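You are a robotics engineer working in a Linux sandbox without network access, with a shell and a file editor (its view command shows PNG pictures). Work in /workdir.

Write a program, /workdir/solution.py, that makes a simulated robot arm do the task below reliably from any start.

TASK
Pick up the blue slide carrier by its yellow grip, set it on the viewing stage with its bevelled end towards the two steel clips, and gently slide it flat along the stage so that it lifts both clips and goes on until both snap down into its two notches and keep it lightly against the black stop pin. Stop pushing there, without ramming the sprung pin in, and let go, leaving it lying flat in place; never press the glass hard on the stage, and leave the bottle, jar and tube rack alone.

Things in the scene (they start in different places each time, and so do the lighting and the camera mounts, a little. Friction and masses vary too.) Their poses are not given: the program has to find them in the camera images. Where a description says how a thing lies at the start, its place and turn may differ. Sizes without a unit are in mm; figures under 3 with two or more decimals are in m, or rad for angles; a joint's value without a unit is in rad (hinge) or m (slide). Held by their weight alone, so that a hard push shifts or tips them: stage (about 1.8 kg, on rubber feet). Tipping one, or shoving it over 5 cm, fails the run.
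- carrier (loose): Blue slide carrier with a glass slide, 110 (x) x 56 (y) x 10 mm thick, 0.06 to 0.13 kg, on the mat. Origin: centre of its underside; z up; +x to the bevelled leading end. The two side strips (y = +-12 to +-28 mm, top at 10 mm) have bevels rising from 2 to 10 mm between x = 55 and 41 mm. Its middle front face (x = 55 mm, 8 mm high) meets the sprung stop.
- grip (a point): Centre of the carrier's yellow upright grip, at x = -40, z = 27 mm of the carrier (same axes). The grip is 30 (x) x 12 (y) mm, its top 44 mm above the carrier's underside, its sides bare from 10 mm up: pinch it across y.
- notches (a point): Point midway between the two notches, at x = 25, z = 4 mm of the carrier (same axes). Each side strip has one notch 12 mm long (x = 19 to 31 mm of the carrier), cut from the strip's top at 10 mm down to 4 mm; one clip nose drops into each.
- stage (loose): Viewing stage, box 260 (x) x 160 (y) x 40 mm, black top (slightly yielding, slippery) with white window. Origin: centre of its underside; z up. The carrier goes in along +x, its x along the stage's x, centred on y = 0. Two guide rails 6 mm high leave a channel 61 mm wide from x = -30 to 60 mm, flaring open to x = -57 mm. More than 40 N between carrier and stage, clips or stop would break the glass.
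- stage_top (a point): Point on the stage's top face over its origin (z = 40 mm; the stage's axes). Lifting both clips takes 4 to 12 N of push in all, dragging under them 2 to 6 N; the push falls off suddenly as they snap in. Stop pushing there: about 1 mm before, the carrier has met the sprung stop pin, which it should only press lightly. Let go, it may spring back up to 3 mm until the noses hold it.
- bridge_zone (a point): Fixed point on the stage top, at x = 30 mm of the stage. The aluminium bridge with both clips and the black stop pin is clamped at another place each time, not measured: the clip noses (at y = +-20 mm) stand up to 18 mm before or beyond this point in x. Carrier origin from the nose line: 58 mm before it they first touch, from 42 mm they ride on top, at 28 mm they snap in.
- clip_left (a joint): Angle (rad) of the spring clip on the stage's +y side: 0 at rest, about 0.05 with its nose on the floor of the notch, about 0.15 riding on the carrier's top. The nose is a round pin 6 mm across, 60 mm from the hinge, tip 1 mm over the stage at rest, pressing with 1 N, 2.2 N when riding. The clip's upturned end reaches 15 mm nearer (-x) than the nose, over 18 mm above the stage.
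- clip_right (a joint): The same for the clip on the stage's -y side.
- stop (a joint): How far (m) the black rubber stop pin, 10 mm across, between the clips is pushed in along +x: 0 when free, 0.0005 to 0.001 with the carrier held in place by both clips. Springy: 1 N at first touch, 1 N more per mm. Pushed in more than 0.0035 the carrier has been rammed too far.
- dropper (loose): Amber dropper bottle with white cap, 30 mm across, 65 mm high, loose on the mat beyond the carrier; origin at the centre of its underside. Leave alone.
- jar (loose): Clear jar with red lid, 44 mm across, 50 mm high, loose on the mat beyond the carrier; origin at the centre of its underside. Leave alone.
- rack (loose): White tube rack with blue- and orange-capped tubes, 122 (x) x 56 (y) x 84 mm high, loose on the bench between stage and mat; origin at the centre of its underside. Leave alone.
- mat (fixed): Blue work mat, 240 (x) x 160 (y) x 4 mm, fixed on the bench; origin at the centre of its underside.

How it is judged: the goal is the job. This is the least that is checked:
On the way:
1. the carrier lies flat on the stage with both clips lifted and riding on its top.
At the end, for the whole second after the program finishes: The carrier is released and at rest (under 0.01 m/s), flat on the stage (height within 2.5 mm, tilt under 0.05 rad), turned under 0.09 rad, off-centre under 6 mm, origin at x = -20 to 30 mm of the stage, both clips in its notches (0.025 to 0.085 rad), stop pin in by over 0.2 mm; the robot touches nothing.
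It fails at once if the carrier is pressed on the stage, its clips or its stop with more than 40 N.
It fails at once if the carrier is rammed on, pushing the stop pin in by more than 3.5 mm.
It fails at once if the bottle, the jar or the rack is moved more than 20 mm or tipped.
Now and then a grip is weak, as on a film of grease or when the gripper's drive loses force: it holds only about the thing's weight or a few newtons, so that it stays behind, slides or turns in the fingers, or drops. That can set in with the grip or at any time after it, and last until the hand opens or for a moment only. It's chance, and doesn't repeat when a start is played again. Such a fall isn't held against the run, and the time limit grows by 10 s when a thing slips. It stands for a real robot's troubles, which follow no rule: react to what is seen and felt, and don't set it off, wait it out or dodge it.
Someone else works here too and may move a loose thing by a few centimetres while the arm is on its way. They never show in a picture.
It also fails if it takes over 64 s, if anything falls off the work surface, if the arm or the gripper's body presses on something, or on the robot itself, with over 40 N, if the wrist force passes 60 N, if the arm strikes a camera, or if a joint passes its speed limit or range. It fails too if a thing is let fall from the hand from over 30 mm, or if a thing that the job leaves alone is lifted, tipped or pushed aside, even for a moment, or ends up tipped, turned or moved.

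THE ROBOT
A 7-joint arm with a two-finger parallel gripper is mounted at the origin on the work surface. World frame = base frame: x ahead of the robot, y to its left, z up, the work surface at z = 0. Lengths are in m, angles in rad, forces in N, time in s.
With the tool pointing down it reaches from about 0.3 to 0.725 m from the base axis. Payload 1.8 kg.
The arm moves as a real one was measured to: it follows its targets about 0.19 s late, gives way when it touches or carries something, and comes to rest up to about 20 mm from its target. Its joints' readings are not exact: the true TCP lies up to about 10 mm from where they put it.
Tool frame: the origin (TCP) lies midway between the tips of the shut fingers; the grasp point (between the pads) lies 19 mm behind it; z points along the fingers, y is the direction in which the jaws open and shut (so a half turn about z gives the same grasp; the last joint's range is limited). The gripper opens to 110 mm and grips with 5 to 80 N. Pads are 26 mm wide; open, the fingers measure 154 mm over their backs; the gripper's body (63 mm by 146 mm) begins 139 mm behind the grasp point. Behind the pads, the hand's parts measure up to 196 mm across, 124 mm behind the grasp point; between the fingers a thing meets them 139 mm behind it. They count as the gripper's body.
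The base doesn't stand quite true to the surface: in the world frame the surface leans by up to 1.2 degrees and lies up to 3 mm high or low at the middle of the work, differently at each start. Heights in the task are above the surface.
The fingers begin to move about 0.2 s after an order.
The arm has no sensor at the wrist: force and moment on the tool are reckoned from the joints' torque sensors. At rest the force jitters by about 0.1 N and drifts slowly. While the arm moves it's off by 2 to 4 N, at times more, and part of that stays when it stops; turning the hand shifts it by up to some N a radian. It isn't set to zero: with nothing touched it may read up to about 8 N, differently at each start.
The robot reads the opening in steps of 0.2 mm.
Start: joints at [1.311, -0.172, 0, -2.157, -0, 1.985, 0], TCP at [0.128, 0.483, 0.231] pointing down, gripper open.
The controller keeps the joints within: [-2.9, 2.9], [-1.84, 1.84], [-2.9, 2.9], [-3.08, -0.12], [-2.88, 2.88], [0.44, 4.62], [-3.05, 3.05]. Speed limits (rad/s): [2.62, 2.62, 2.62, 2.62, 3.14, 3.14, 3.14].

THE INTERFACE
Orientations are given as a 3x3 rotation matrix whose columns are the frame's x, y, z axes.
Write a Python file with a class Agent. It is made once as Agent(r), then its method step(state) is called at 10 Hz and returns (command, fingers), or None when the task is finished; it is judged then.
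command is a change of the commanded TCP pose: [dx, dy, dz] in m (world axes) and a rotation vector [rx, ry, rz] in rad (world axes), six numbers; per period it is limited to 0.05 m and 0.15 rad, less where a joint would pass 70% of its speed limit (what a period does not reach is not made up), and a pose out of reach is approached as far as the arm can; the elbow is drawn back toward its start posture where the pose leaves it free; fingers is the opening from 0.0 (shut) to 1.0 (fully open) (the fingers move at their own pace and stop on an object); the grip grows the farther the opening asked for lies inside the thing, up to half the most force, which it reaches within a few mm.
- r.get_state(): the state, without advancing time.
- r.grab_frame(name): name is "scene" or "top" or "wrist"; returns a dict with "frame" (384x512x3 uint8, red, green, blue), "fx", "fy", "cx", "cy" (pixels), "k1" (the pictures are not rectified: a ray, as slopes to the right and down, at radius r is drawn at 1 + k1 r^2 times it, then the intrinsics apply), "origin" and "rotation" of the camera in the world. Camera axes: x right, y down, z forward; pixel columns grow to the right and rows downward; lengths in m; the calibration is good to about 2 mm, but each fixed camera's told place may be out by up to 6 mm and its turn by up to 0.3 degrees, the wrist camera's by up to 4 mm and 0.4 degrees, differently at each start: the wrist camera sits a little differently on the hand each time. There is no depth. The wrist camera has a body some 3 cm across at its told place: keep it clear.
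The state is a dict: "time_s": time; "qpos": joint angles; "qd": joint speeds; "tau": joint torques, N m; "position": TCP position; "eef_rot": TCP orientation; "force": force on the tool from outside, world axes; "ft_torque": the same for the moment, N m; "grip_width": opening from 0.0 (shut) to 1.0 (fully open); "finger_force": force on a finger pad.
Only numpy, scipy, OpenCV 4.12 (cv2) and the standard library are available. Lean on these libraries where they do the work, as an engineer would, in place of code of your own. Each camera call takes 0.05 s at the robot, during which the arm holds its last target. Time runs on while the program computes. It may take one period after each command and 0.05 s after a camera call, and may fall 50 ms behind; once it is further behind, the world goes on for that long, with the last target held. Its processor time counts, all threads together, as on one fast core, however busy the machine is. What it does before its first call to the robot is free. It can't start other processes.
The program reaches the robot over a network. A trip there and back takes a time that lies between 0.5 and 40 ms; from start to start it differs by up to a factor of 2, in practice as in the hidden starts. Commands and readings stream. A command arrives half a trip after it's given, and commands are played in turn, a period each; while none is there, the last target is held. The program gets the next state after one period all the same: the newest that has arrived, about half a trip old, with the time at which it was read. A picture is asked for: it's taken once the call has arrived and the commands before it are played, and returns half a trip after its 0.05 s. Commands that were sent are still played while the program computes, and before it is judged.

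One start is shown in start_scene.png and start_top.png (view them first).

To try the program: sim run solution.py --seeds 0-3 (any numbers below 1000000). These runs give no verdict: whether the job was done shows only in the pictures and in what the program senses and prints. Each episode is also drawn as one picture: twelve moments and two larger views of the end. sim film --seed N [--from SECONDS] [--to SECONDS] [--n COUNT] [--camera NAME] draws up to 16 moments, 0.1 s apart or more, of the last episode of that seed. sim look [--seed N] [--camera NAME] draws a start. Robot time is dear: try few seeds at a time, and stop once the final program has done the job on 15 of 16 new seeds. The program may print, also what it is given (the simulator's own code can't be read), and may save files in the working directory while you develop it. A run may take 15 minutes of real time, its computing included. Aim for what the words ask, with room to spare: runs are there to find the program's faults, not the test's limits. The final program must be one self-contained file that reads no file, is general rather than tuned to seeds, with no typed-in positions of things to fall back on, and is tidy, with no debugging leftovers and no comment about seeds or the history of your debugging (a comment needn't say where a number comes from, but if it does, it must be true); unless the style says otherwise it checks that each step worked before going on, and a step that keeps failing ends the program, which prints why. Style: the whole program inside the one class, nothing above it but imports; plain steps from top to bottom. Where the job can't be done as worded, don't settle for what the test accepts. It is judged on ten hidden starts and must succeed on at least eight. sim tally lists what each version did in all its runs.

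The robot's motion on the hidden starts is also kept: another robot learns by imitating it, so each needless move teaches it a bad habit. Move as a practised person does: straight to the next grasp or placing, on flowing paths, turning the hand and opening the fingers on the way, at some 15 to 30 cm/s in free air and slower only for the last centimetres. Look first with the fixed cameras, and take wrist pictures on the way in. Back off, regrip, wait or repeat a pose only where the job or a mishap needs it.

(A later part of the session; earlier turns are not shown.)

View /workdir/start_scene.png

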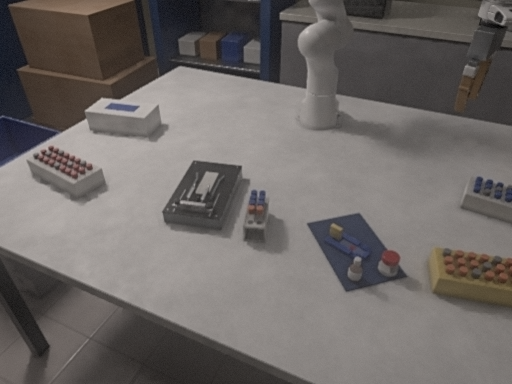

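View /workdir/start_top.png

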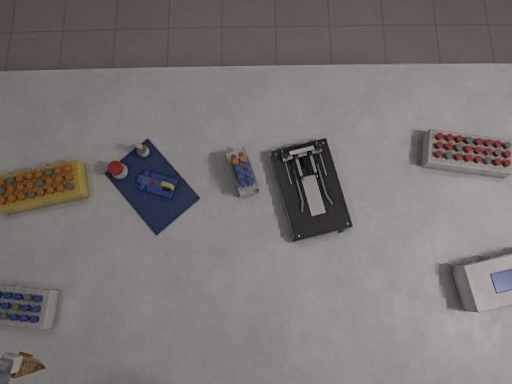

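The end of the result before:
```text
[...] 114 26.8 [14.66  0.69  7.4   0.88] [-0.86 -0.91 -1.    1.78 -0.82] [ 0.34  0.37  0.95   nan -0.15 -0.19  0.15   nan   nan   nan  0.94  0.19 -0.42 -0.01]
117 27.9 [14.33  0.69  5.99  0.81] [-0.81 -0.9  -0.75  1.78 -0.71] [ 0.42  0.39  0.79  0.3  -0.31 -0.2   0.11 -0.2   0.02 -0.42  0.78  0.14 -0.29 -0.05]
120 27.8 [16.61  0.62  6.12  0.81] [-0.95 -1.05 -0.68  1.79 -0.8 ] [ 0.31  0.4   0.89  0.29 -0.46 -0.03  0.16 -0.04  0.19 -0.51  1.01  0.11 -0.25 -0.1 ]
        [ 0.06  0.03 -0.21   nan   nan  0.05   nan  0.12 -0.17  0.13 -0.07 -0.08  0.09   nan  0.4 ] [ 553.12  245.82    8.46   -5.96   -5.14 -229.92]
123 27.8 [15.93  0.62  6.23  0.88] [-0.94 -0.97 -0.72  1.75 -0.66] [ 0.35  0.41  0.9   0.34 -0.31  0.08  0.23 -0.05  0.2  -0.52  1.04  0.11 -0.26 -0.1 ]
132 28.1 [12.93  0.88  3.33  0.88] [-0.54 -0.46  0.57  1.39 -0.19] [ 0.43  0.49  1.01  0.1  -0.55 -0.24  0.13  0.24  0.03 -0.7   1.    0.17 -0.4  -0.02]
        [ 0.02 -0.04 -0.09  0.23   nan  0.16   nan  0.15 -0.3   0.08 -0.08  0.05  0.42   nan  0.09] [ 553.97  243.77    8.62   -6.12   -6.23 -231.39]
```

```bash
cd /workdir; python3 - <<'E'
s=open('solution.py').read()
def rep(a,b,n=1):
    global s
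    assert a in s,a
    s=s.replace(a,b)
i=s.index('    def __init__'); j=s.index('    # -------------------------------------------------------------------- motion')
s=s[:i]+'''    def __init__(self, r):
        cv2.setNumThreads(1)
        self.robot = r
        self.carrier_edges = self.edge_model(self.CARRIER_LINES, self.CARRIER_DISCS)
        self.stage_edges = self.edge_model(self.STAGE_LINES, self.STAGE_DISCS)
        self.bridge_edges = self.edge_model(self.BRIDGE_LINES)
        self.resting_edges = self.edge_model(self.BRIDGE_LINES + self.CLIP_ENDS)
        self.clip_edges = self.edge_model(self.CLIP_ENDS + self.CLIP_SIDES)
        self.steps = self.run()

    def step(self, state):
        self.state = state
        try:
            return next(self.steps, None)
        except RuntimeError as reason:
            print("Stopped:", reason)
            return None

    # ------------------------------------------------------------------- the job

    def run(self):
        """Each step yields commands, and returns what went wrong, if anything did."""
        self.start_motion()
        self.survey()
        self.calibrate_wrist_camera()
        for attempts_left in (4, 3, 2, 1, 0):
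            yield from self.reach()
            trouble = yield from self.grip()
            if not trouble and not self.in_channel():
                trouble = (yield from self.carry()) or (yield from self.set_down())
            trouble = trouble or (yield from self.slide())
            yield from self.let_go()
            trouble = trouble or self.check_seated()
            if not trouble or not attempts_left:
                break
            print("Trying again:", trouble)
            yield from self.find_again()
        yield from self.rise(0.06)
        if trouble:
            raise RuntimeError(trouble)
        print("Done: the carrier is seated under both clips.")

    def survey(self):
        """Find the stage, its nose line and the carrier with the top camera."""
        for _ in range(3):
            shot = self.picture("top")
            middle = self.unproject(shot, (shot["cx"], shot["cy"]), 0)
            self.stage = self.find_stage(shot, middle, 0.45, np.radians(np.arange(0, 360, 8)))
            if self.stage is not None:
                self.noses = self.find_noses(shot)
                self.carrier = self.find_carrier(shot)
                if self.carrier is None:
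                    self.carrier = self.find_carrier(self.picture("scene"))
                if self.carrier is not None:
                    self.seen_close = False
                    return
        raise RuntimeError("the stage or the carrier was not found")

    def calibrate_wrist_camera(self):
        """Correct the camera's place on the hand by where it sees the open fingertips."""
        shot = self.robot.grab_frame("wrist")
        self.told_mount = inv(self.hand()) @ self.pose(shot["origin"], rotation=shot["rotation"])
        self.mount = self.told_mount
        shot = self.picture("wrist")
        shot["clear"][:] = 1
        hand, agree = self.fit(shot, self.edge_model(self.FINGER_LINES), shot["hand"],
                               (0.003, 0.003, 0.003, 0.002, 0.002, 0.002), (8, 4, 2))
        if agree > 0.6:
            self.mount = inv(hand) @ shot["pose"]

    def reach(self):
        """Swoop to the grip, coming lower as the hand lines up, looking on the way in."""
        self.fingers = self.OPEN
        for tick in range(120):
            goal = self.goal_for(self.carrier @ self.pose((self.GRIP_X, 0, self.TIP_Z)) @ self.DOWN)
            away, height = self.distance_to(goal)
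            if self.seen_close and away < 0.003 and abs(height) < 0.002:
                return
            if away < 0.13 and height > 0.03 and tick % 3 == 0:
                carrier = self.find_carrier(self.picture("wrist"))
                if carrier is not None:
                    self.carrier, self.seen_close = carrier, True
            if not self.seen_close:
                goal[2] += np.interp(away, (0.12, 0.4), (0.13, 0.21))
            elif height > 0.02 or not self.straddles_grip():
                goal[2] += np.interp(away, (0.007, 0.015, 0.04, 0.12, 0.4), (0, 0.05, 0.09, 0.13, 0.21))
            yield self.steer(goal, np.interp(height, (0.02, 0.08), (0.05, 0.2)))
        raise RuntimeError("the hand did not get to the carrier's grip")

    def grip(self):
        """Pinch the grip and measure how the carrier sits in the hand."""
        self.fingers = self.SHUT
        for _ in range(9):
            yield self.drive(np.zeros(6))
            if self.state["finger_force"] > 15:
                break
        if not self.holding():
            return "the fingers did not close on the grip"
        self.pick = self.hand()
        x, _, z = self.apply(inv(self.pick) @ self.carrier, (self.GRIP_X, 0, 0))
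        self.held = self.gripped = self.pose((x - self.GRIP_X, 0, z)) @ self.DOWN
        if self.watch_carrier(self.picture("wrist")) > 0.006:
            return "the carrier does not sit properly in the fingers"
        self.gripped = self.held

    def carry(self):
        """Lift the carrier, take it over the rack and line it up just above the rails."""
        stage_seen = lifted = False
        for tick in range(150):
            goal = self.goal_on_stage(self.noses - self.LANDING)
            away, height = self.distance_to(goal)
            risen = self.ref[2] - self.pick[2, 3]
            if not self.holding():
                return "the carrier slipped out of the fingers"
            if tick % (2 if away < 0.02 or not lifted else 4) == 1:
                shot = self.picture("wrist")
                if self.watch_carrier(shot) > 0.0025:
                    yield from self.lay_down(goal if stage_seen and lifted else self.goal_for(self.pick))
                    return "the carrier shifted in the fingers"
                if away < 0.13:
                    stage_seen = self.watch_stage(shot, search=not stage_seen)
                    self.level_grip()
            if stage_seen and away < 0.0015 and height < 0.018:
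                return None
            hover = np.interp(away, (0.004, 0.012, 0.04, 0.1), (0.011, 0.04, 0.07, 0.115))
            goal[2] += hover if stage_seen else max(hover, 0.07)
            lifted = lifted or risen > min(0.07, 0.7 * (goal[2] - self.pick[2, 3]))
            if not lifted:
                goal = np.r_[self.ref[:2], goal[2], self.ref[3:]]
                yield self.steer(goal, np.interp(risen, (0.015, 0.04), (0.07, 0.25)))
            else:
                yield self.steer(goal, 0.25 if away > 0.1 else np.interp(height, (0.02, 0.08), (0.05, 0.2)))
        yield from self.lay_down(self.goal_for(self.pick))
        return "the carrier could not be lined up with the stage"

    def set_down(self):
        """Lower the carrier between the rails until it rests lightly on the stage."""
        weight = self.state["force"][2]
        for tick in range(25):
            goal = self.goal_on_stage(self.noses - self.LANDING)
            height = self.distance_to(goal)[1]
            if height < 0.003 and self.ref[2] < goal[2] - 0.7 * self.PRESS:
                return None
            if self.state["force"][2] - weight > 12:
                break
            goal[2] -= self.PRESS
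            yield self.steer(goal, 0.03, self.TRIM_IN_CONTACT)
            if tick % 2:
                shot = self.picture("wrist")
                self.watch_carrier(shot)
                self.watch_stage(shot)
        return "the carrier did not come to lie flat between the rails"

    def slide(self):
        """Push the carrier under the clips, at a speed set by the distance still seen to go."""
        rest, last = self.state["force"], self.state["position"]
        for _ in range(90):
            shot = self.picture("wrist")
            slip = self.watch_carrier(shot)
            if not self.watch_stage(shot) and not self.watch_stage(shot, search=True):
                return "the stage was lost from view"
            x = (inv(self.stage) @ self.carrier)[0, 3]
            left = self.noses - self.PUSHED_HOME - x
            if left < 0:
                return None
            if slip > 0.005 or not self.holding():
                return "the fingers slid on the grip"
            forward, side = self.stage[:3, 0], self.stage[:3, 1]
            here = shot["hand"][:3, 3]
            if norm(self.state["force"] - rest) > 22 or forward @ (self.ref[:3] - here) > 0.04:
                return "the carrier jammed on its way in"
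            # The arm is springy: it is wound up on the bevels and must be reined in past them.
            pace = np.interp(left, (0.001, 0.004, 0.016, 0.03), (0.0004, 0.0008, 0.0018, 0.004))
            lag, last = pace - forward @ (here - last), here
            advance = np.clip(pace + (0.7 if lag > 0 else 1.4) * lag, -0.005, 0.006)
            error = self.goal_on_stage(x) - self.ref
            move = np.r_[advance * forward + 0.3 * (side @ error[:3]) * side, 0, 0, 0.3 * error[5]]
            yield self.drive(move, self.TRIM_IN_CONTACT, pushing=forward)
        return "the carrier did not get to the stop"

    def let_go(self):
        """Take the push off and open the fingers."""
        self.fingers = self.OPEN
        if self.holding():
            relax = self.state["position"] - self.ref[:3] + (0, 0, 0.002)
            yield self.drive(np.r_[relax, 0, 0, 0], trimming=0)
            self.move = np.zeros(6)
        for _ in range(15):
            yield self.drive(0.5 * self.move, trimming=0)
            if self.state["grip_width"] > 0.9 * self.OPEN:
                return
        raise RuntimeError("the fingers did not open")

    def check_seated(self):
        """The free carrier must stay at the stop, with both clips down in its notches."""
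        shot = self.picture("wrist")
        self.gripped = inv(shot["hand"]) @ self.carrier
        if self.watch_carrier(shot) > 0.006 or not self.watch_stage(shot) or not self.in_channel():
            return "the carrier is not lying in the channel"
        if self.noses - (inv(self.stage) @ self.carrier)[0, 3] > self.PUSHED_HOME + 0.0017:
            return "the carrier lies short of the stop"

    # ------------------------------------------------------------------- mishaps

    def lay_down(self, place):
        """Put down a carrier that hangs nose down, swinging it flat about its front edge."""
        yield self.drive(0.5 * self.move)
        shot = self.picture("wrist")
        pivot = self.pose((self.GRIP_X, 0, 0.030))
        guesses = [shot["hand"] @ self.gripped @ pivot @ self.pose(rotvec=(0, pitch, 0)) @ inv(pivot)
                   for pitch in np.arange(0, 1.1, 0.15)]
        fits = [self.fit(shot, self.carrier_edges, guess, (0.004, 0.001, 0.004, 0.002, 0.1, 0.01), (6, 2))
                for guess in guesses]
        droop = np.clip(-np.arcsin(max(fits, key=lambda fit: fit[1])[0][2, 0]), 0, 1)
        lever, flat = np.hypot(0.095, 0.030), np.arctan2(0.030, 0.095)
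        forward = np.array([np.cos(place[5]), np.sin(place[5]), 0, 0, 0, 0])
        rest = self.state["force"]
        for _ in range(70):
            height = self.ref[2] - place[2]
            if height < 0.001 or not self.holding() or norm(self.state["force"] - rest) > 18:
                break
            angle = min(np.arcsin(min((height + 0.030) / lever, 1)), flat + droop)
            goal = place + forward * lever * (np.cos(flat) - np.cos(angle))
            away = norm((goal - self.ref)[:2]) + 0.06 * abs(goal[5] - self.ref[5])
            goal[2] += min(height, np.interp(away, (0.015, 0.04), (0, 0.16)))
            yield self.steer(goal, np.interp(height, (0.06, 0.1), (0.05, 0.15)), self.TRIM_IN_CONTACT)
        for _ in range(2):
            yield self.drive(0.3 * self.move, trimming=0)

    def find_again(self):
        """Look for the released carrier, from higher up if it is not between the fingers."""
        for cameras in (["wrist"], ["wrist", "top", "scene"], ["wrist", "top", "scene"]):
            for name in cameras:
                carrier = self.find_carrier(self.picture(name))
                if carrier is not None:
                    self.carrier, self.seen_close = carrier, name == "wrist"
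                    if not self.straddles_grip():
                        yield from self.rise(carrier[2, 3] + 0.06 - self.ref[2])
                    return
            yield from self.rise(0.08)
        raise RuntimeError("the carrier is nowhere to be seen lying upright")

    def rise(self, height):
        goal = self.ref + (0, 0, height, 0, 0, 0)
        while self.ref[2] < goal[2] - 0.001:
            yield self.steer(goal, 0.2)

    # -------------------------------------------------------------- keeping track

    def holding(self):
        return 0.006 < 0.110 * self.state["grip_width"] < 0.016

    def straddles_grip(self):
        x, y, _ = self.apply(inv(self.hand()) @ self.carrier, (self.GRIP_X, 0, self.TIP_Z))
        return abs(x) < 0.03 and abs(y) < 0.01

    def in_channel(self):
        lying = inv(self.stage) @ self.carrier
        x, y, z = lying[:3, 3]
        return (-0.08 < x < 0.03 and abs(y) < 0.0035 and abs(z - self.STAGE_TOP) < 0.0035
                and abs(self.heading(lying)) < 0.07)

    def goal_on_stage(self, x):
        """Where the hand must be for the carrier to lie on the stage's centre line at x."""
        return self.goal_for(self.stage @ self.pose((x, 0, self.STAGE_TOP)) @ inv(self.held))

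    def level_grip(self):
        """The carrier lay parallel to the stage when gripped: that gives its pitch in the hand."""
        pitch = (self.pick @ self.gripped)[:3, 0] @ self.stage[:3, 2]
        self.gripped = self.gripped @ self.pose(rotvec=(0, pitch, 0))

    def watch_carrier(self, shot):
        """Update the carrier's pose; returns how far it has shifted in the hand."""
        guess = shot["hand"] @ self.gripped
        if (inv(self.stage) @ guess)[2, 3] < self.STAGE_TOP + 0.02:
            clip = self.box((-16, 60), (14, 26), (58, 72))
            shot = self.hide(shot, self.stage @ self.pose((self.noses, 0, 0)), [clip, clip * (1, -1, 1)])
        carrier, agree = self.fit(shot, self.carrier_edges, guess,
                                  (0.004, 0.001, 0.0001, 0.001, 0.001, 0.02), (8, 4, 2))
        if agree < 0.45:
            self.carrier = shot["hand"] @ self.held
            return np.inf
        self.carrier, self.held = carrier, inv(shot["hand"]) @ carrier
        return norm((carrier - guess)[:3, 3])

    def watch_stage(self, shot, search=False):
        """Update the stage's pose and its nose line; returns whether it was seen."""
        shot = self.hide(shot, self.carrier, [self.box((-56, 56), (-28.5, 28.5), (0, 10))])
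        if search:
            yaws = self.heading(self.stage) + np.arange(-0.48, 0.49, 0.08)
            stage = self.find_stage(shot, self.stage[:3, 3], 0.08, yaws)
        else:
            stage, agree = self.fit(shot, self.stage_edges, self.stage,
                                    (0.002, 0.002, 0.001, 0.001, 0.001, 0.01), (4, 2))
            stage = stage if agree > 0.65 else None
        if stage is None:
            return False
        self.stage = stage
        resting = self.noses - (inv(stage) @ self.carrier)[0, 3] > 0.060
        bridge, agree = self.fit(shot, self.resting_edges if resting else self.bridge_edges,
                                 stage @ self.pose((self.noses, 0, 0)), (0.002,) + (1e-5,) * 5, (4, 2))
        if agree > 0.5:
            self.noses = (inv(stage) @ bridge)[0, 3]
        return True

'''+s[j:]
i=s.index('    def within_wrist_range'); j=s.index('    def start_motion')
s=s[:i]+'''    def goal_for(self, hand):
        """Coordinates of a hand pose, with the yaw kept to what the last joint can make."""
        goal = self.coordinates(hand)
        bearing = np.arctan2(goal[1], goal[0])
        turn = np.unwrap([0, goal[5] - bearing])[1]
        if abs(turn) > 3.05 and abs(self.ref[5] - bearing) > 2:
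            turn = np.copysign(turn, self.ref[5] - bearing)
        return np.r_[goal[:5], bearing + np.clip(turn, -2.92, 2.92)]

    def distance_to(self, goal):
        """How far the hand is off sideways, yaw included, and how far above the goal."""
        error = self.coordinates(self.hand()) - goal
        return norm(error[:2]) + 0.06 * abs(error[5]), error[2]

'''+s[j:]
rep('def steer(self, goal, climb=0.2, trimmed=np.ones(6))','def steer(self, goal, climb, trimming=1)')
rep('trimmed=np.ones(6)','trimming=1'); rep('change, trimmed)','change, trimming)'); rep('error * trimmed','error * trimming')
rep('TIP_Z = 0.015','TIP_Z = 0.016')
rep("    SEATED = 0.028           # the same with both noses in their notches\n","    PUSHED_HOME = 0.0275     # the same just past the snap, where the push ends\n    PRESS = 0.004            # the soft arm aims this far below the stage top: a few newtons\n    TRIM_IN_CONTACT = (0.5, 0.5, 0, 0.7, 0.7, 0.7)\n")
rep(', 28, 10)',', 28.3, 10)')
rep("""                     ((19, 14, 10)""","""                     ((-21, 1, 8), (-21, 10, 8), (-1, 0, 0), LIGHT),
                     ((-18, 11.6, 8), (16, 11.6, 8), (0, 1, 0), LIGHT),
                     ((19, 14, 10)""")
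rep("""                     ((33, 28.3, 10), (39, 28.3, 10), (0, 1, 0), BLUE),\n""","""                     ((33, 28.4, 10), (39, 28.4, 10), (0, 1, 0), BLUE),\n""")
rep('54.5','55.3')
rep("""                    ((72, 2, 76), (72, 30, 76), (1, 0, 0), LIGHT)]""","""                    ((71.1, 2, 76), (71.1, 30, 76), (1, 0, 0), LIGHT)]""")
i=s.index('    CLIP_LINES ='); j=s.index('    # The tips of')
s=s[:i]+'''    CLIP_ENDS = [((48.6, 16, 61.3), (48.6, 24, 61.3), (1, 0, 0), LIGHT),
                 ((-0.3, 23, 61.3), (-0.3, 24.5, 61.3), (-1, 0, 0), LIGHT)]
    CLIP_SIDES = [((2, 25, 61.3), (45, 25, 61.3), (0, 1, 0), LIGHT),
                  ((2, 15, 61.3), (45, 15, 61.3), (0, -1, 0), LIGHT)]
'''+s[j:]
rep('''    def find_carrier(self, shot, floor):
        """Search a picture for the carrier lying at height `floor`; None if it is not there."""''','''    def find_carrier(self, shot):
        """Find the yellow blob with blue strips and a red spot before it, and fit the edges."""''')
rep('''            top = self.unproject(shot, centre, floor + 0.044)
''','''            top = self.unproject(shot, centre, self.stage[2, 3] + self.STAGE_TOP + 0.044)
            if (abs(self.apply(inv(self.stage), top)[:2]) > (0.14, 0.09)).any():
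                top = self.unproject(shot, centre, self.MAT_TOP + 0.044)
''')
rep("""        for area, centre in zip(stats[1:, cv2.CC_STAT_AREA], centres[1:]):""","""        largest = 1 + np.argsort(-stats[1:, cv2.CC_STAT_AREA])[:60]
        for area, centre in zip(stats[largest, cv2.CC_STAT_AREA], centres[largest]):""")
rep("guess, spread, (5, 3, 2))","guess, spread, reaches)")
rep("""        spread = (0.01, 0.01, 0.008 if "hand" in shot else 0.0005, 0.003, 0.003, 0.1)
""","""        if "hand" in shot:
            spread, reaches = (0.01, 0.01, 0.008, 0.003, 0.003, 0.1), (8, 5, 3, 2)
        else:
            spread, reaches = (0.01, 0.01, 0.0005, 0.003, 0.003, 0.1), (4, 2, 2)
""")
i=s.index('    def find_noses')
s=s[:i]+'''    def find_noses(self, shot):
        """The nose line's x on the stage: where in its range the bridge's edges match best."""
        places = np.linspace(0.010, 0.050, 41)
        model = np.vstack([self.resting_edges + np.r_[x, np.zeros(8)] for x in places])
        fall = self.edge_profiles(shot, model, self.stage, 0)[2].reshape(len(places), -1)
        return places[np.arcsinh(fall / 15).mean(1).argmax()]
'''
open('solution.py','w').write(s)
w=open('wrap.txt').read()
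w=w.replace("    def step(s, st):","""    def fit(s, shot, model, *a):
        T,ag=super().fit(shot,model,*a)
        if model is s.carrier_edges: s.agree=ag
        if model is s.stage_edges: s.sagree=ag
        return T,ag
    def step(s, st):""")
open('wrap.txt','w').write(w)
E
bash go.sh 0-1; python3 show.py 0 grip set_down slide let_go rise;python3 show.py 1 grip set_down slide let_go rise
```

```text
seed 0: ran (17.84 s)
  peaks (forces smoothed over 0.04 s; joint_speed as a share of its limit): {'wrist_N': 7.79, 'joint_speed': 0.31}
  printed:
    LOG 745877
    Done: the carrier is seated under both clips.
seed 1: ran (16.4 s)
  peaks (forces smoothed over 0.04 s; joint_speed as a share of its limit): {'wrist_N': 10.2, 'joint_speed': 0.27}
  printed:
    LOG 940846
    Done: the carrier is seated under both clips.
seed 0 drawn, picture: /workdir/pics/film_16_0.png
seed 1 drawn, picture: /workdir/pics/film_16_1.png
2 run
 53  5.67 grip   c   617.0  -176.7    11.0     2.6     2.5 -3029.4 h   -41.5    -1.8    15.9    -9.7     5.8    -1.8 F  -5.3  -5.3  -1.9 w39.5 0N 0 
 54  5.78 grip   c   617.0  -176.7    11.0     2.6     2.5 -3029.4 h   -41.3    -1.3    15.8    -7.2     4.7     2.5 F  -5.4  -4.4  -2.0 w39.5 0N 1 
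 55  5.88 grip   c   617.0  -176.7    11.0     2.6     2.5 -3029.4 h   -40.9    -0.7    15.6    -4.8     3.3     6.6 F  -4.4  -3.6  -2.5 w39.5 0N 0 
 56  5.97 grip   c   617.0  -176.7    11.0     2.6     2.5 -3029.4 h   -40.6    -0.3    15.4    -2.9     2.0    10.0 F  -4.6  -4.7  -1.8 w16.9 0N 0 
 97 11.03 set_d  rel  77.0  -0.1  54.8    1   -1   10 held  39.6  -0.1 -15.3  -0   7  -2 e  6.8  2.6 -5.0 F  6.2 -3.1 -3.9 n34.9 a0.89 0.99 w9.9 40N 2 
 98 11.13 set_d  rel  76.9   0.0  53.0    1   -0   10 held  39.6  -0.1 -15.3  -0   7  -2 e  6.7  2.5 -6.3 F  5.2 -4.4 -3.5 n34.9 a0.89 0.99 w9.9 40N 2 
 99 11.23 set_d* rel  76.6   0.0  51.3    1    0   10 held  39.6  -0.1 -15.3  -0   8  -1 e  6.4  2.5 -7.7 F  5.1 -4.1 -4.0 n34.9 a0.86 0.98 w9.9 40N 21 
100 11.39 set_d  rel  76.2   0.4  48.1    1    1   10 held  39.6  -0.1 -15.3  -0   8  -1 e  5.8  2.1 -6.9 F  5.0 -3.0 -2.9 n34.9 a0.86 0.98 w9.9 40N 1 
101 11.49 set_d* rel  75.9   0.5  45.7    1    1    8 held  39.6  -0.1 -15.3  -0   8  -4 e  5.4  1.9 -6.6 F  5.4 -3.0 -3.7 n34.9 a0.87 0.99 w9.9 40N 35 
102 11.65 set_d  rel  75.9   0.6  42.0    1    1    8 held  39.6  -0.1 -15.3  -0   8  -4 e  5.3  1.7 -4.1 F  6.0 -2.9 -1.8 n34.9 a0.87 0.99 w9.9 40N 1 
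103 11.75 slide* rel  75.4   0.9  40.4    1    0   10 held  39.5  -0.1 -15.3  -0   8  -2 e 11.3  1.7 -2.3 F  5.9 -5.0  4.9 n34.9 a0.89 0.99 w9.9 40N 60 
104 11.97 slide* rel  75.2   1.2  40.5    1   -1   10 held  39.5  -0.1 -15.3  -0   8  -3 e 16.7  1.1 -2.4 F  7.6 -3.1 -1.6 n34.9 a0.89 1.00 w9.9 40N 22 
105 12.14 slide* rel  73.4   0.4  40.6    2   -3    8 held  39.5  -0.0 -15.3  -0   8  -1 e 20.6  1.8 -2.4 F  6.5 -2.6 -1.3 n34.9 a0.90 0.99 w9.9 40N 23 
106 12.31 slide* rel  69.6  -1.5  40.5    2   -4    2 held  39.5  -0.1 -15.3  -0   8  -1 e 21.1  3.6 -2.4 F  3.7 -1.3 -1.4 n34.9 a0.90 0.97 w9.9 40N 27 
107 12.47 slide* rel  63.9  -2.0  40.7    3   -6   -5 held  39.5  -0.1 -15.3  -0   8  -1 e 17.6  4.2 -2.3 F  5.3 -2.7 -1.5 n34.7 a0.90 0.99 w9.9 40N 20 
108 12.62 slide* rel  58.2  -1.3  40.8    5   -9   -9 held  39.5  -0.0 -15.3  -0   8  -0 e 13.9  3.6 -2.3 F  4.4 -3.0 -1.9 n34.8 a0.87 0.99 w9.9 40N 21 
109 12.79 slide* rel  55.6  -0.4  40.7    5  -11  -13 held  39.4  -0.1 -15.3  -0   8  -2 e 14.9  2.6 -2.2 F  3.3 -2.7  1.0 n35.0 a0.87 1.00 w9.9 40N 24 
110 12.96 slide* rel  55.4  -0.2  40.7    5  -11  -14 held  39.4  -0.1 -15.3  -0   8  -4 e 20.7  2.3 -2.2 F  3.1 -3.8  1.2 n34.9 a0.88 1.00 w9.9 40N 24 
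111 13.12 slide* rel  54.9   0.2  40.7    2   -9  -14 held  39.5  -0.0 -15.3  -0   8  -4 e 25.8  1.9 -2.2 F  1.4 -3.6  2.0 n35.0 a0.86 1.00 w9.9 40N 27 
112 13.28 slide* rel  51.9   1.2  40.7    1   -8   -9 held  39.4  -0.0 -15.3  -0   8  -2 e 26.1  0.9 -2.2 F -0.0 -6.4  0.5 n34.9 a0.87 1.00 w9.9 40N 27 
113 13.44 slide* rel  47.8   1.7  40.5   -2   -5   -5 held  39.4  -0.1 -15.3  -0   8  -2 e 21.9  0.1 -2.2 F -4.1 -2.6  1.3 n34.9 a0.88 0.98 w9.9 40N 27 
114 13.61 slide* rel  44.3   2.1  40.4   -4   -3   -3 held  39.4  -0.0 -15.3  -0   8  -4 e 17.7 -0.5 -2.2 F -0.8 -3.8  2.1 n35.3 a0.88 0.96 w9.9 40N 26 
115 13.78 slide* rel  42.7   2.2  40.3   -5   -3   -1 held  39.4  -0.0 -15.3  -0   8  -3 e 17.9 -1.0 -2.1 F  0.3 -3.7  0.9 n35.3 a0.88 0.96 w9.9 40N 27 
116 13.94 slide* rel  41.0   2.1  40.4   -6   -4   -2 held  39.4   0.0 -15.3  -0   8  -5 e 18.1 -1.2 -2.1 F -0.3 -2.9 -0.8 n35.3 a0.88 0.96 w9.9 40N 26 
117 14.10 slide* rel  36.8   1.5  40.6   -5   -6    1 held  39.5   0.1 -15.3  -0   8  -2 e 11.5 -0.7 -2.0 F  1.5 -2.4  0.5 n35.2 a0.85 0.97 w9.9 40N 22 
118 14.26 slide* rel  33.6   1.0  40.5   -5   -8    1 held  39.5   0.1 -15.3  -0   8  -2 e  6.0 -0.3 -2.0 F  1.2 -2.3  0.8 n35.3 a0.84 0.96 w9.9 40N 31 
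119 14.43 slide* rel  33.0   0.9  40.5   -6   -8    3 held  39.5   0.1 -15.3  -0   8  -0 e  6.6 -0.3 -2.0 F  2.4 -3.2  0.1 n35.3 a0.85 0.96 w9.9 40N 21 
120 14.59 slide* rel  33.0   0.9  40.6   -6   -9    2 held  39.5   0.1 -15.3  -0   8  -1 e  8.2 -0.4 -2.0 F  2.4 -3.7  0.7 n35.2 a0.87 0.96 w9.9 40N 28 
121 14.76 slide* rel  33.0   0.9  40.5   -7   -9    2 held  39.5   0.1 -15.3  -0   8  -1 e  9.7 -0.5 -2.0 F  2.0 -3.5  0.5 n35.2 a0.84 0.96 w9.9 40N 19 
122 14.92 slide* rel  32.9   0.9  40.6   -7   -9    2 held  39.5   0.1 -15.3  -0   8  -2 e 11.0 -0.6 -2.0 F  2.4 -3.1 -0.4 n35.3 a0.86 0.97 w9.9 40N 29 
123 15.07 slide* rel  32.1   0.7  40.6   -7  -10    4 held  39.5   0.1 -15.3  -0   8   0 e 10.8 -0.4 -2.0 F  1.7 -3.7  0.7 n35.3 a0.86 0.96 w9.9 40N 29 
124 15.23 slide* rel  28.8   0.1  40.7   -7  -11    2 held  39.5   0.1 -15.3  -0   8  -2 e  4.7  0.2 -2.0 F  7.2 -2.8 -2.3 n35.4 a0.87 0.97 w9.9 40N 23 
125 15.40 let_g* rel  27.3  -0.4  40.6   -8  -10    4 held  39.5   0.2 -15.3  -0   8   1 e  6.6  0.2  3.5 F  3.0 -4.1 -0.3 n35.4 a0.88 0.96 w9.9 40N 22 
126 15.57 let_g  rel  27.3  -0.4  40.6   -8  -10    4 held  39.5   0.2 -15.3  -0   8   1 e  6.6  0.2  3.5 F  3.5 -4.6  0.1 n35.4 a0.88 0.96 w9.9 40N 1 
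127 15.67 let_g  rel  27.2  -0.4  40.7   -8  -10    5 held  39.5   0.2 -15.3  -0   8   1 e  6.5  0.3  3.4 F  4.2 -2.6 -4.1 n35.4 a0.88 0.96 w9.9 40N 1 
128 15.77 let_g  rel  25.9  -0.8  41.1   -8  -11    4 held  39.5   0.2 -15.3  -0   8   1 e  5.2  0.6  3.0 F  5.3 -2.6 -4.2 n35.4 a0.88 0.96 w30.5 0N 0 
129 15.87 rise * rel  28.4  -0.5  40.6   -8  -10    4 held  34.1   1.5 -17.0  -1  11   2 e  1.4  1.9 10.0 F  3.8 -2.3 -2.6 n35.8 a0.82 0.96 w38.6 0N 30 
130 16.03 rise   rel  26.3  -1.4  41.5   -7  -12    2 held  34.1   1.5 -17.0  -1  11   2 e -1.7  3.5 25.2 F  5.0 -1.4 -3.2 n35.8 a0.82 0.96 w39.5 0N 0 
131 16.13 rise   rel  26.3  -1.3  42.4   -8  -11    3 held  34.1   1.5 -17.0  -1  11   2 e -2.1  3.8 40.1 F  3.9 -2.2 -3.8 n35.8 a0.82 0.96 w39.5 0N 1 
132 16.23 rise   rel  26.0  -0.5  46.3  -12   -6    4 held  34.1   1.5 -17.0  -1  11   2 e -2.9  3.3 48.1 F  5.1 -2.8 -2.4 n35.8 a0.82 0.96 w39.5 0N 0 
133 16.33 rise   rel  24.8   1.1  55.9  -16   -3    4 held  34.1   1.5 -17.0  -1  11   2 e -4.8  1.9 45.8 F  4.3 -3.2 -3.2 n35.8 a0.82 0.96 w39.5 0N 1 
134 16.43 rise   rel  23.4   2.7  70.1  -16   -3    4 held  34.1   1.5 -17.0  -1  11   2 e -7.0  0.2 34.0 F  7.6 -2.9 -3.3 n35.8 a0.82 0.96 w39.5 0N 2 
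 36  4.07 grip   c   503.6   144.5     8.7     0.3     4.1  1753.8 h   -40.3    -1.2    16.8     5.7     4.7     1.8 F   0.7   1.1  -0.9 w39.5 0N 1 
 37  4.17 grip   c   503.6   144.5     8.7     0.3     4.1  1753.8 h   -40.4    -1.4    15.8     3.6     2.8     0.9 F   0.8   0.6  -0.7 w39.5 0N 0 
 38  4.27 grip   c   503.6   144.5     8.7     0.3     4.1  1753.8 h   -40.5    -1.8    15.4     1.9     0.8    -0.3 F   0.5  -0.1  -0.6 w39.5 0N 0 
 39  4.37 grip   c   503.6   144.5     8.7     0.3     4.1  1753.8 h   -40.4    -2.2    15.1     0.7    -1.1    -1.3 F  -0.8   0.5  -1.2 w16.9 0N 1 
 77  9.07 set_d* rel  77.2  -1.2  51.5   -1    2    3 held  42.4   0.4 -15.0  -0  21   6 e  5.0 -2.9 -1.7 F -4.9 -1.9 -2.2 n47.3 a0.84 0.98 w9.9 40N 25 
 78  9.24 set_d  rel  76.7  -0.9  51.7    0    0    2 held  42.4   0.4 -15.0  -0  21   6 e  4.4 -3.1 -4.9 F -4.8 -2.1 -1.0 n47.3 a0.84 0.98 w9.9 40N 1 
 79  9.34 set_d* rel  76.4  -0.8  51.3    0   -2    1 held  42.4   0.4 -15.0  -0  21   6 e  4.1 -3.1 -7.5 F -5.0 -1.2 -0.3 n47.3 a0.88 0.98 w9.9 40N 22 
 80  9.50 set_d  rel  76.5  -0.3  48.8   -0   -3    0 held  42.4   0.4 -15.0  -0  21   6 e  4.2 -3.6 -7.3 F -3.6 -2.6 -0.4 n47.3 a0.88 0.98 w9.9 40N 1 
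 81  9.60 set_d* rel  76.8  -0.1  46.2    0   -3    0 held  42.5   0.4 -15.0  -0  21   6 e  4.4 -3.8 -6.9 F -3.3 -0.3  0.0 n47.3 a0.86 0.98 w9.9 40N 33 
 82  9.76 set_d  rel  76.9   0.2  42.5    0   -3    0 held  42.5   0.4 -15.0  -0  21   6 e  4.6 -4.1 -4.3 F -4.4 -0.4  0.4 n47.3 a0.86 0.98 w9.9 40N 1 
 83  9.86 slide* rel  76.9  -0.1  41.7   -0   -3   -1 held  42.3   0.4 -15.0  -0  21   4 e 10.4 -4.0 -3.3 F -6.6 -0.7  3.9 n47.3 a0.88 0.98 w9.9 40N 56 
 84 10.07 slide* rel  76.9  -0.1  41.7   -0   -4   -1 held  42.3   0.4 -15.0  -0  21   4 e 16.2 -3.9 -3.4 F -7.0 -0.8  2.0 n47.3 a0.86 0.98 w9.9 40N 22 
 85 10.23 slide* rel  74.8   0.4  41.9   -2   -6    1 held  42.3   0.4 -15.0  -0  21   4 e 19.5 -4.3 -3.5 F -5.8 -2.2  1.3 n47.3 a0.85 0.98 w9.9 40N 31 
 86 10.39 slide* rel  70.5   1.9  41.9   -3   -8    6 held  42.3   0.4 -15.1  -0  22   3 e 18.7 -5.8 -3.6 F -5.8 -1.9  2.2 n47.3 a0.85 0.97 w9.9 40N 30 
 87 10.55 slide* rel  65.1   1.9  42.1   -4  -10   10 held  42.3   0.3 -15.0  -0  22   2 e 15.7 -6.0 -3.7 F -6.0 -0.1  1.4 n47.3 a0.86 0.97 w9.9 40N 29 
 88 10.71 slide* rel  60.3   1.7  42.1   -5  -11   14 held  42.4   0.3 -15.0  -0  21   3 e 13.5 -5.6 -3.7 F -5.7 -1.5  1.8 n47.3 a0.87 0.98 w9.9 40N 22 
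 89 10.87 slide* rel  57.1   1.3  42.1   -6  -11   18 held  42.3   0.4 -15.0  -0  22   4 e 14.5 -5.1 -3.7 F -5.7  0.0  4.9 n47.2 a0.87 1.00 w9.9 40N 23 
 90 11.03 slide* rel  56.8   1.0  42.0   -6  -11   15 held  42.3   0.4 -15.0  -0  22   3 e 20.1 -4.8 -3.7 F -6.8  0.9  4.5 n47.2 a0.84 0.99 w9.9 40N 22 
 91 11.18 slide* rel  55.8   0.4  41.7   -7  -10   15 held  41.9   0.6 -15.0  -0  22   7 e 24.0 -4.3 -3.5 F -8.9 -0.2  5.2 n47.3 a0.86 1.00 w9.9 40N 30 
 92 11.35 slide* rel  53.4  -0.1  41.5   -5   -7   15 held  41.9   0.8 -15.0   0  22  10 e 25.3 -3.3 -3.4 F-10.3 -0.7  4.8 n47.5 a0.87 0.98 w9.9 40N 27 
 93 11.52 slide* rel  49.5  -0.8  41.3   -4   -4   14 held  42.1   0.8 -15.0   0  22  11 e 22.9 -2.5 -3.4 F-10.8 -1.3  5.9 n47.6 a0.86 0.99 w9.9 40N 27 
 94 11.68 slide* rel  46.2  -1.3  41.2   -4   -1   11 held  42.1   0.9 -15.0   0  22  12 e 20.3 -1.7 -3.5 F-13.1 -1.6  4.8 n47.6 a0.88 0.99 w9.9 40N 29 
 95 11.85 slide* rel  44.3  -1.6  41.0   -3    0    8 held  42.1   0.9 -15.1   0  22  11 e 20.3 -1.2 -3.4 F-13.6 -2.1  5.6 n47.6 a0.87 0.99 w9.9 40N 18 
 96 12.02 slide* rel  43.8  -1.6  41.0   -2    1    7 held  42.2   0.9 -15.1   0  21  12 e 22.6 -0.9 -3.4 F-12.9 -2.4  4.9 n47.6 a0.87 0.99 w9.9 40N 41 
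 97 12.18 slide* rel  43.1  -1.7  40.9   -2    2    4 held  42.2   0.9 -15.1   0  21  12 e 24.5 -0.6 -3.4 F-12.6 -2.3  4.5 n47.6 a0.86 0.98 w9.9 40N 26 
 98 12.35 slide* rel  38.8  -1.6  41.0   -3    1    4 held  42.2   0.9 -15.0   0  21  13 e 18.2 -0.5 -3.5 F-10.0 -2.8  3.3 n47.5 a0.87 0.98 w9.9 40N 22 
 99 12.52 slide* rel  33.0  -1.3  41.1   -3   -1    3 held  42.2   0.8 -15.0   0  22  12 e  7.1 -0.5 -3.5 F -9.4 -0.2  6.6 n47.5 a0.86 0.98 w9.9 40N 29 
100 12.68 slide* rel  30.9  -1.2  41.1   -3   -2    1 held  42.2   0.8 -15.0   0  22  11 e  4.0 -0.5 -3.5 F -7.8  0.3  5.4 n47.5 a0.85 0.97 w9.9 40N 33 
101 12.85 slide* rel  30.9  -1.2  41.1   -2   -2    0 held  42.2   0.8 -15.0   0  22  11 e  5.2 -0.4 -3.5 F -6.7  0.6  4.2 n47.5 a0.85 0.97 w9.9 40N 37 
102 13.02 slide* rel  30.8  -1.2  41.1   -2   -3    2 held  42.1   0.9 -15.1   0  22  14 e  6.3 -0.3 -3.5 F -6.8  0.1  4.1 n47.4 a0.85 0.97 w9.9 40N 31 
103 13.18 slide* rel  30.8  -1.1  41.2   -2   -3    2 held  42.2   0.9 -15.0   0  22  14 e  7.5 -0.2 -3.5 F -7.1  0.0  4.0 n47.4 a0.85 0.97 w9.9 40N 30 
104 13.34 slide* rel  30.8  -1.2  41.2   -2   -3    1 held  42.2   0.8 -15.0   0  22  13 e  8.7 -0.0 -3.5 F -7.2 -0.1  4.4 n47.4 a0.85 0.97 w9.9 40N 22 
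105 13.50 slide* rel  30.8  -1.1  41.1   -3   -2   -0 held  42.1   0.8 -15.0   0  22  11 e  9.8  0.0 -3.5 F -7.2 -0.2  4.8 n47.4 a0.85 0.98 w9.9 40N 22 
106 13.66 slide* rel  30.6  -1.0  41.2   -3   -2    2 held  42.2   0.8 -15.0   0  22  14 e 10.6  0.0 -3.5 F -6.8 -0.9  4.0 n47.4 a0.85 0.97 w9.9 40N 27 
107 13.82 slide* rel  28.4  -0.5  41.4   -3   -3   -3 held  42.2   0.6 -15.0   0  22  10 e  7.4 -0.5 -3.5 F -0.7 -1.4 -1.0 n47.4 a0.86 0.99 w9.9 40N 19 
108 13.97 let_g* rel  26.8  -0.2  41.4   -3   -4   -3 held  42.1   0.6 -15.0   0  22  11 e  4.4 -1.0  3.8 F -8.5  1.0  2.9 n46.6 a0.88 0.96 w9.9 40N 19 
109 14.13 let_g  rel  26.8  -0.2  41.4   -3   -4   -3 held  42.1   0.6 -15.0   0  22  11 e  4.4 -1.0  3.8 F -8.1  1.6  2.8 n46.6 a0.88 0.96 w9.9 40N 0 
110 14.23 let_g  rel  26.8  -0.2  41.4   -3   -4   -3 held  42.1   0.6 -15.0   0  22  11 e  4.4 -1.0  3.8 F -6.8  1.4  0.5 n46.6 a0.88 0.96 w9.9 40N 0 
111 14.33 let_g  rel  26.4  -0.2  41.6   -3   -4   -2 held  42.1   0.6 -15.0   0  22  11 e  4.0 -1.0  3.6 F -6.1 -0.3 -1.4 n46.6 a0.88 0.96 w30.5 0N 2 
112 14.43 rise * rel  27.1  -0.2  41.3   -3   -4   -3 held  40.7   0.3 -15.6   1  23   8 e  2.8 -1.4 11.6 F -6.3  0.0 -2.6 n46.9 a0.77 0.98 w38.6 0N 38 
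113 14.59 rise   rel  26.5  -0.0  41.5   -3   -4   -2 held  40.7   0.3 -15.6   1  23   8 e  1.6 -1.9 27.7 F -5.7  0.5 -2.4 n46.9 a0.77 0.98 w39.5 0N 0 
114 14.69 rise   rel  25.7  -0.9  42.5   -4   -5   -2 held  40.7   0.3 -15.6   1  23   8 e  0.2 -1.3 42.7 F -5.0  0.1 -1.8 n46.9 a0.77 0.98 w39.5 0N 1 
115 14.79 rise   rel  24.8  -2.0  46.9   -3   -4   -3 held  40.7   0.3 -15.6   1  23   8 e -1.3 -0.3 50.4 F -4.1 -1.1 -3.1 n46.9 a0.77 0.98 w39.5 0N 2 
116 14.89 rise   rel  23.9  -3.3  57.5   -0   -1   -3 held  40.7   0.3 -15.6   1  23   8 e -2.9  1.3 47.1 F -5.1 -0.0 -3.1 n46.9 a0.77 0.98 w39.5 0N 1 
117 14.99 rise   rel  22.8  -4.8  72.8   -1   -2   -4 held  40.7   0.3 -15.6   1  23   8 e -4.7  3.4 34.2 F -3.3 -2.9 -2.2 n46.9 a0.77 0.98 w39.5 0N 1
```

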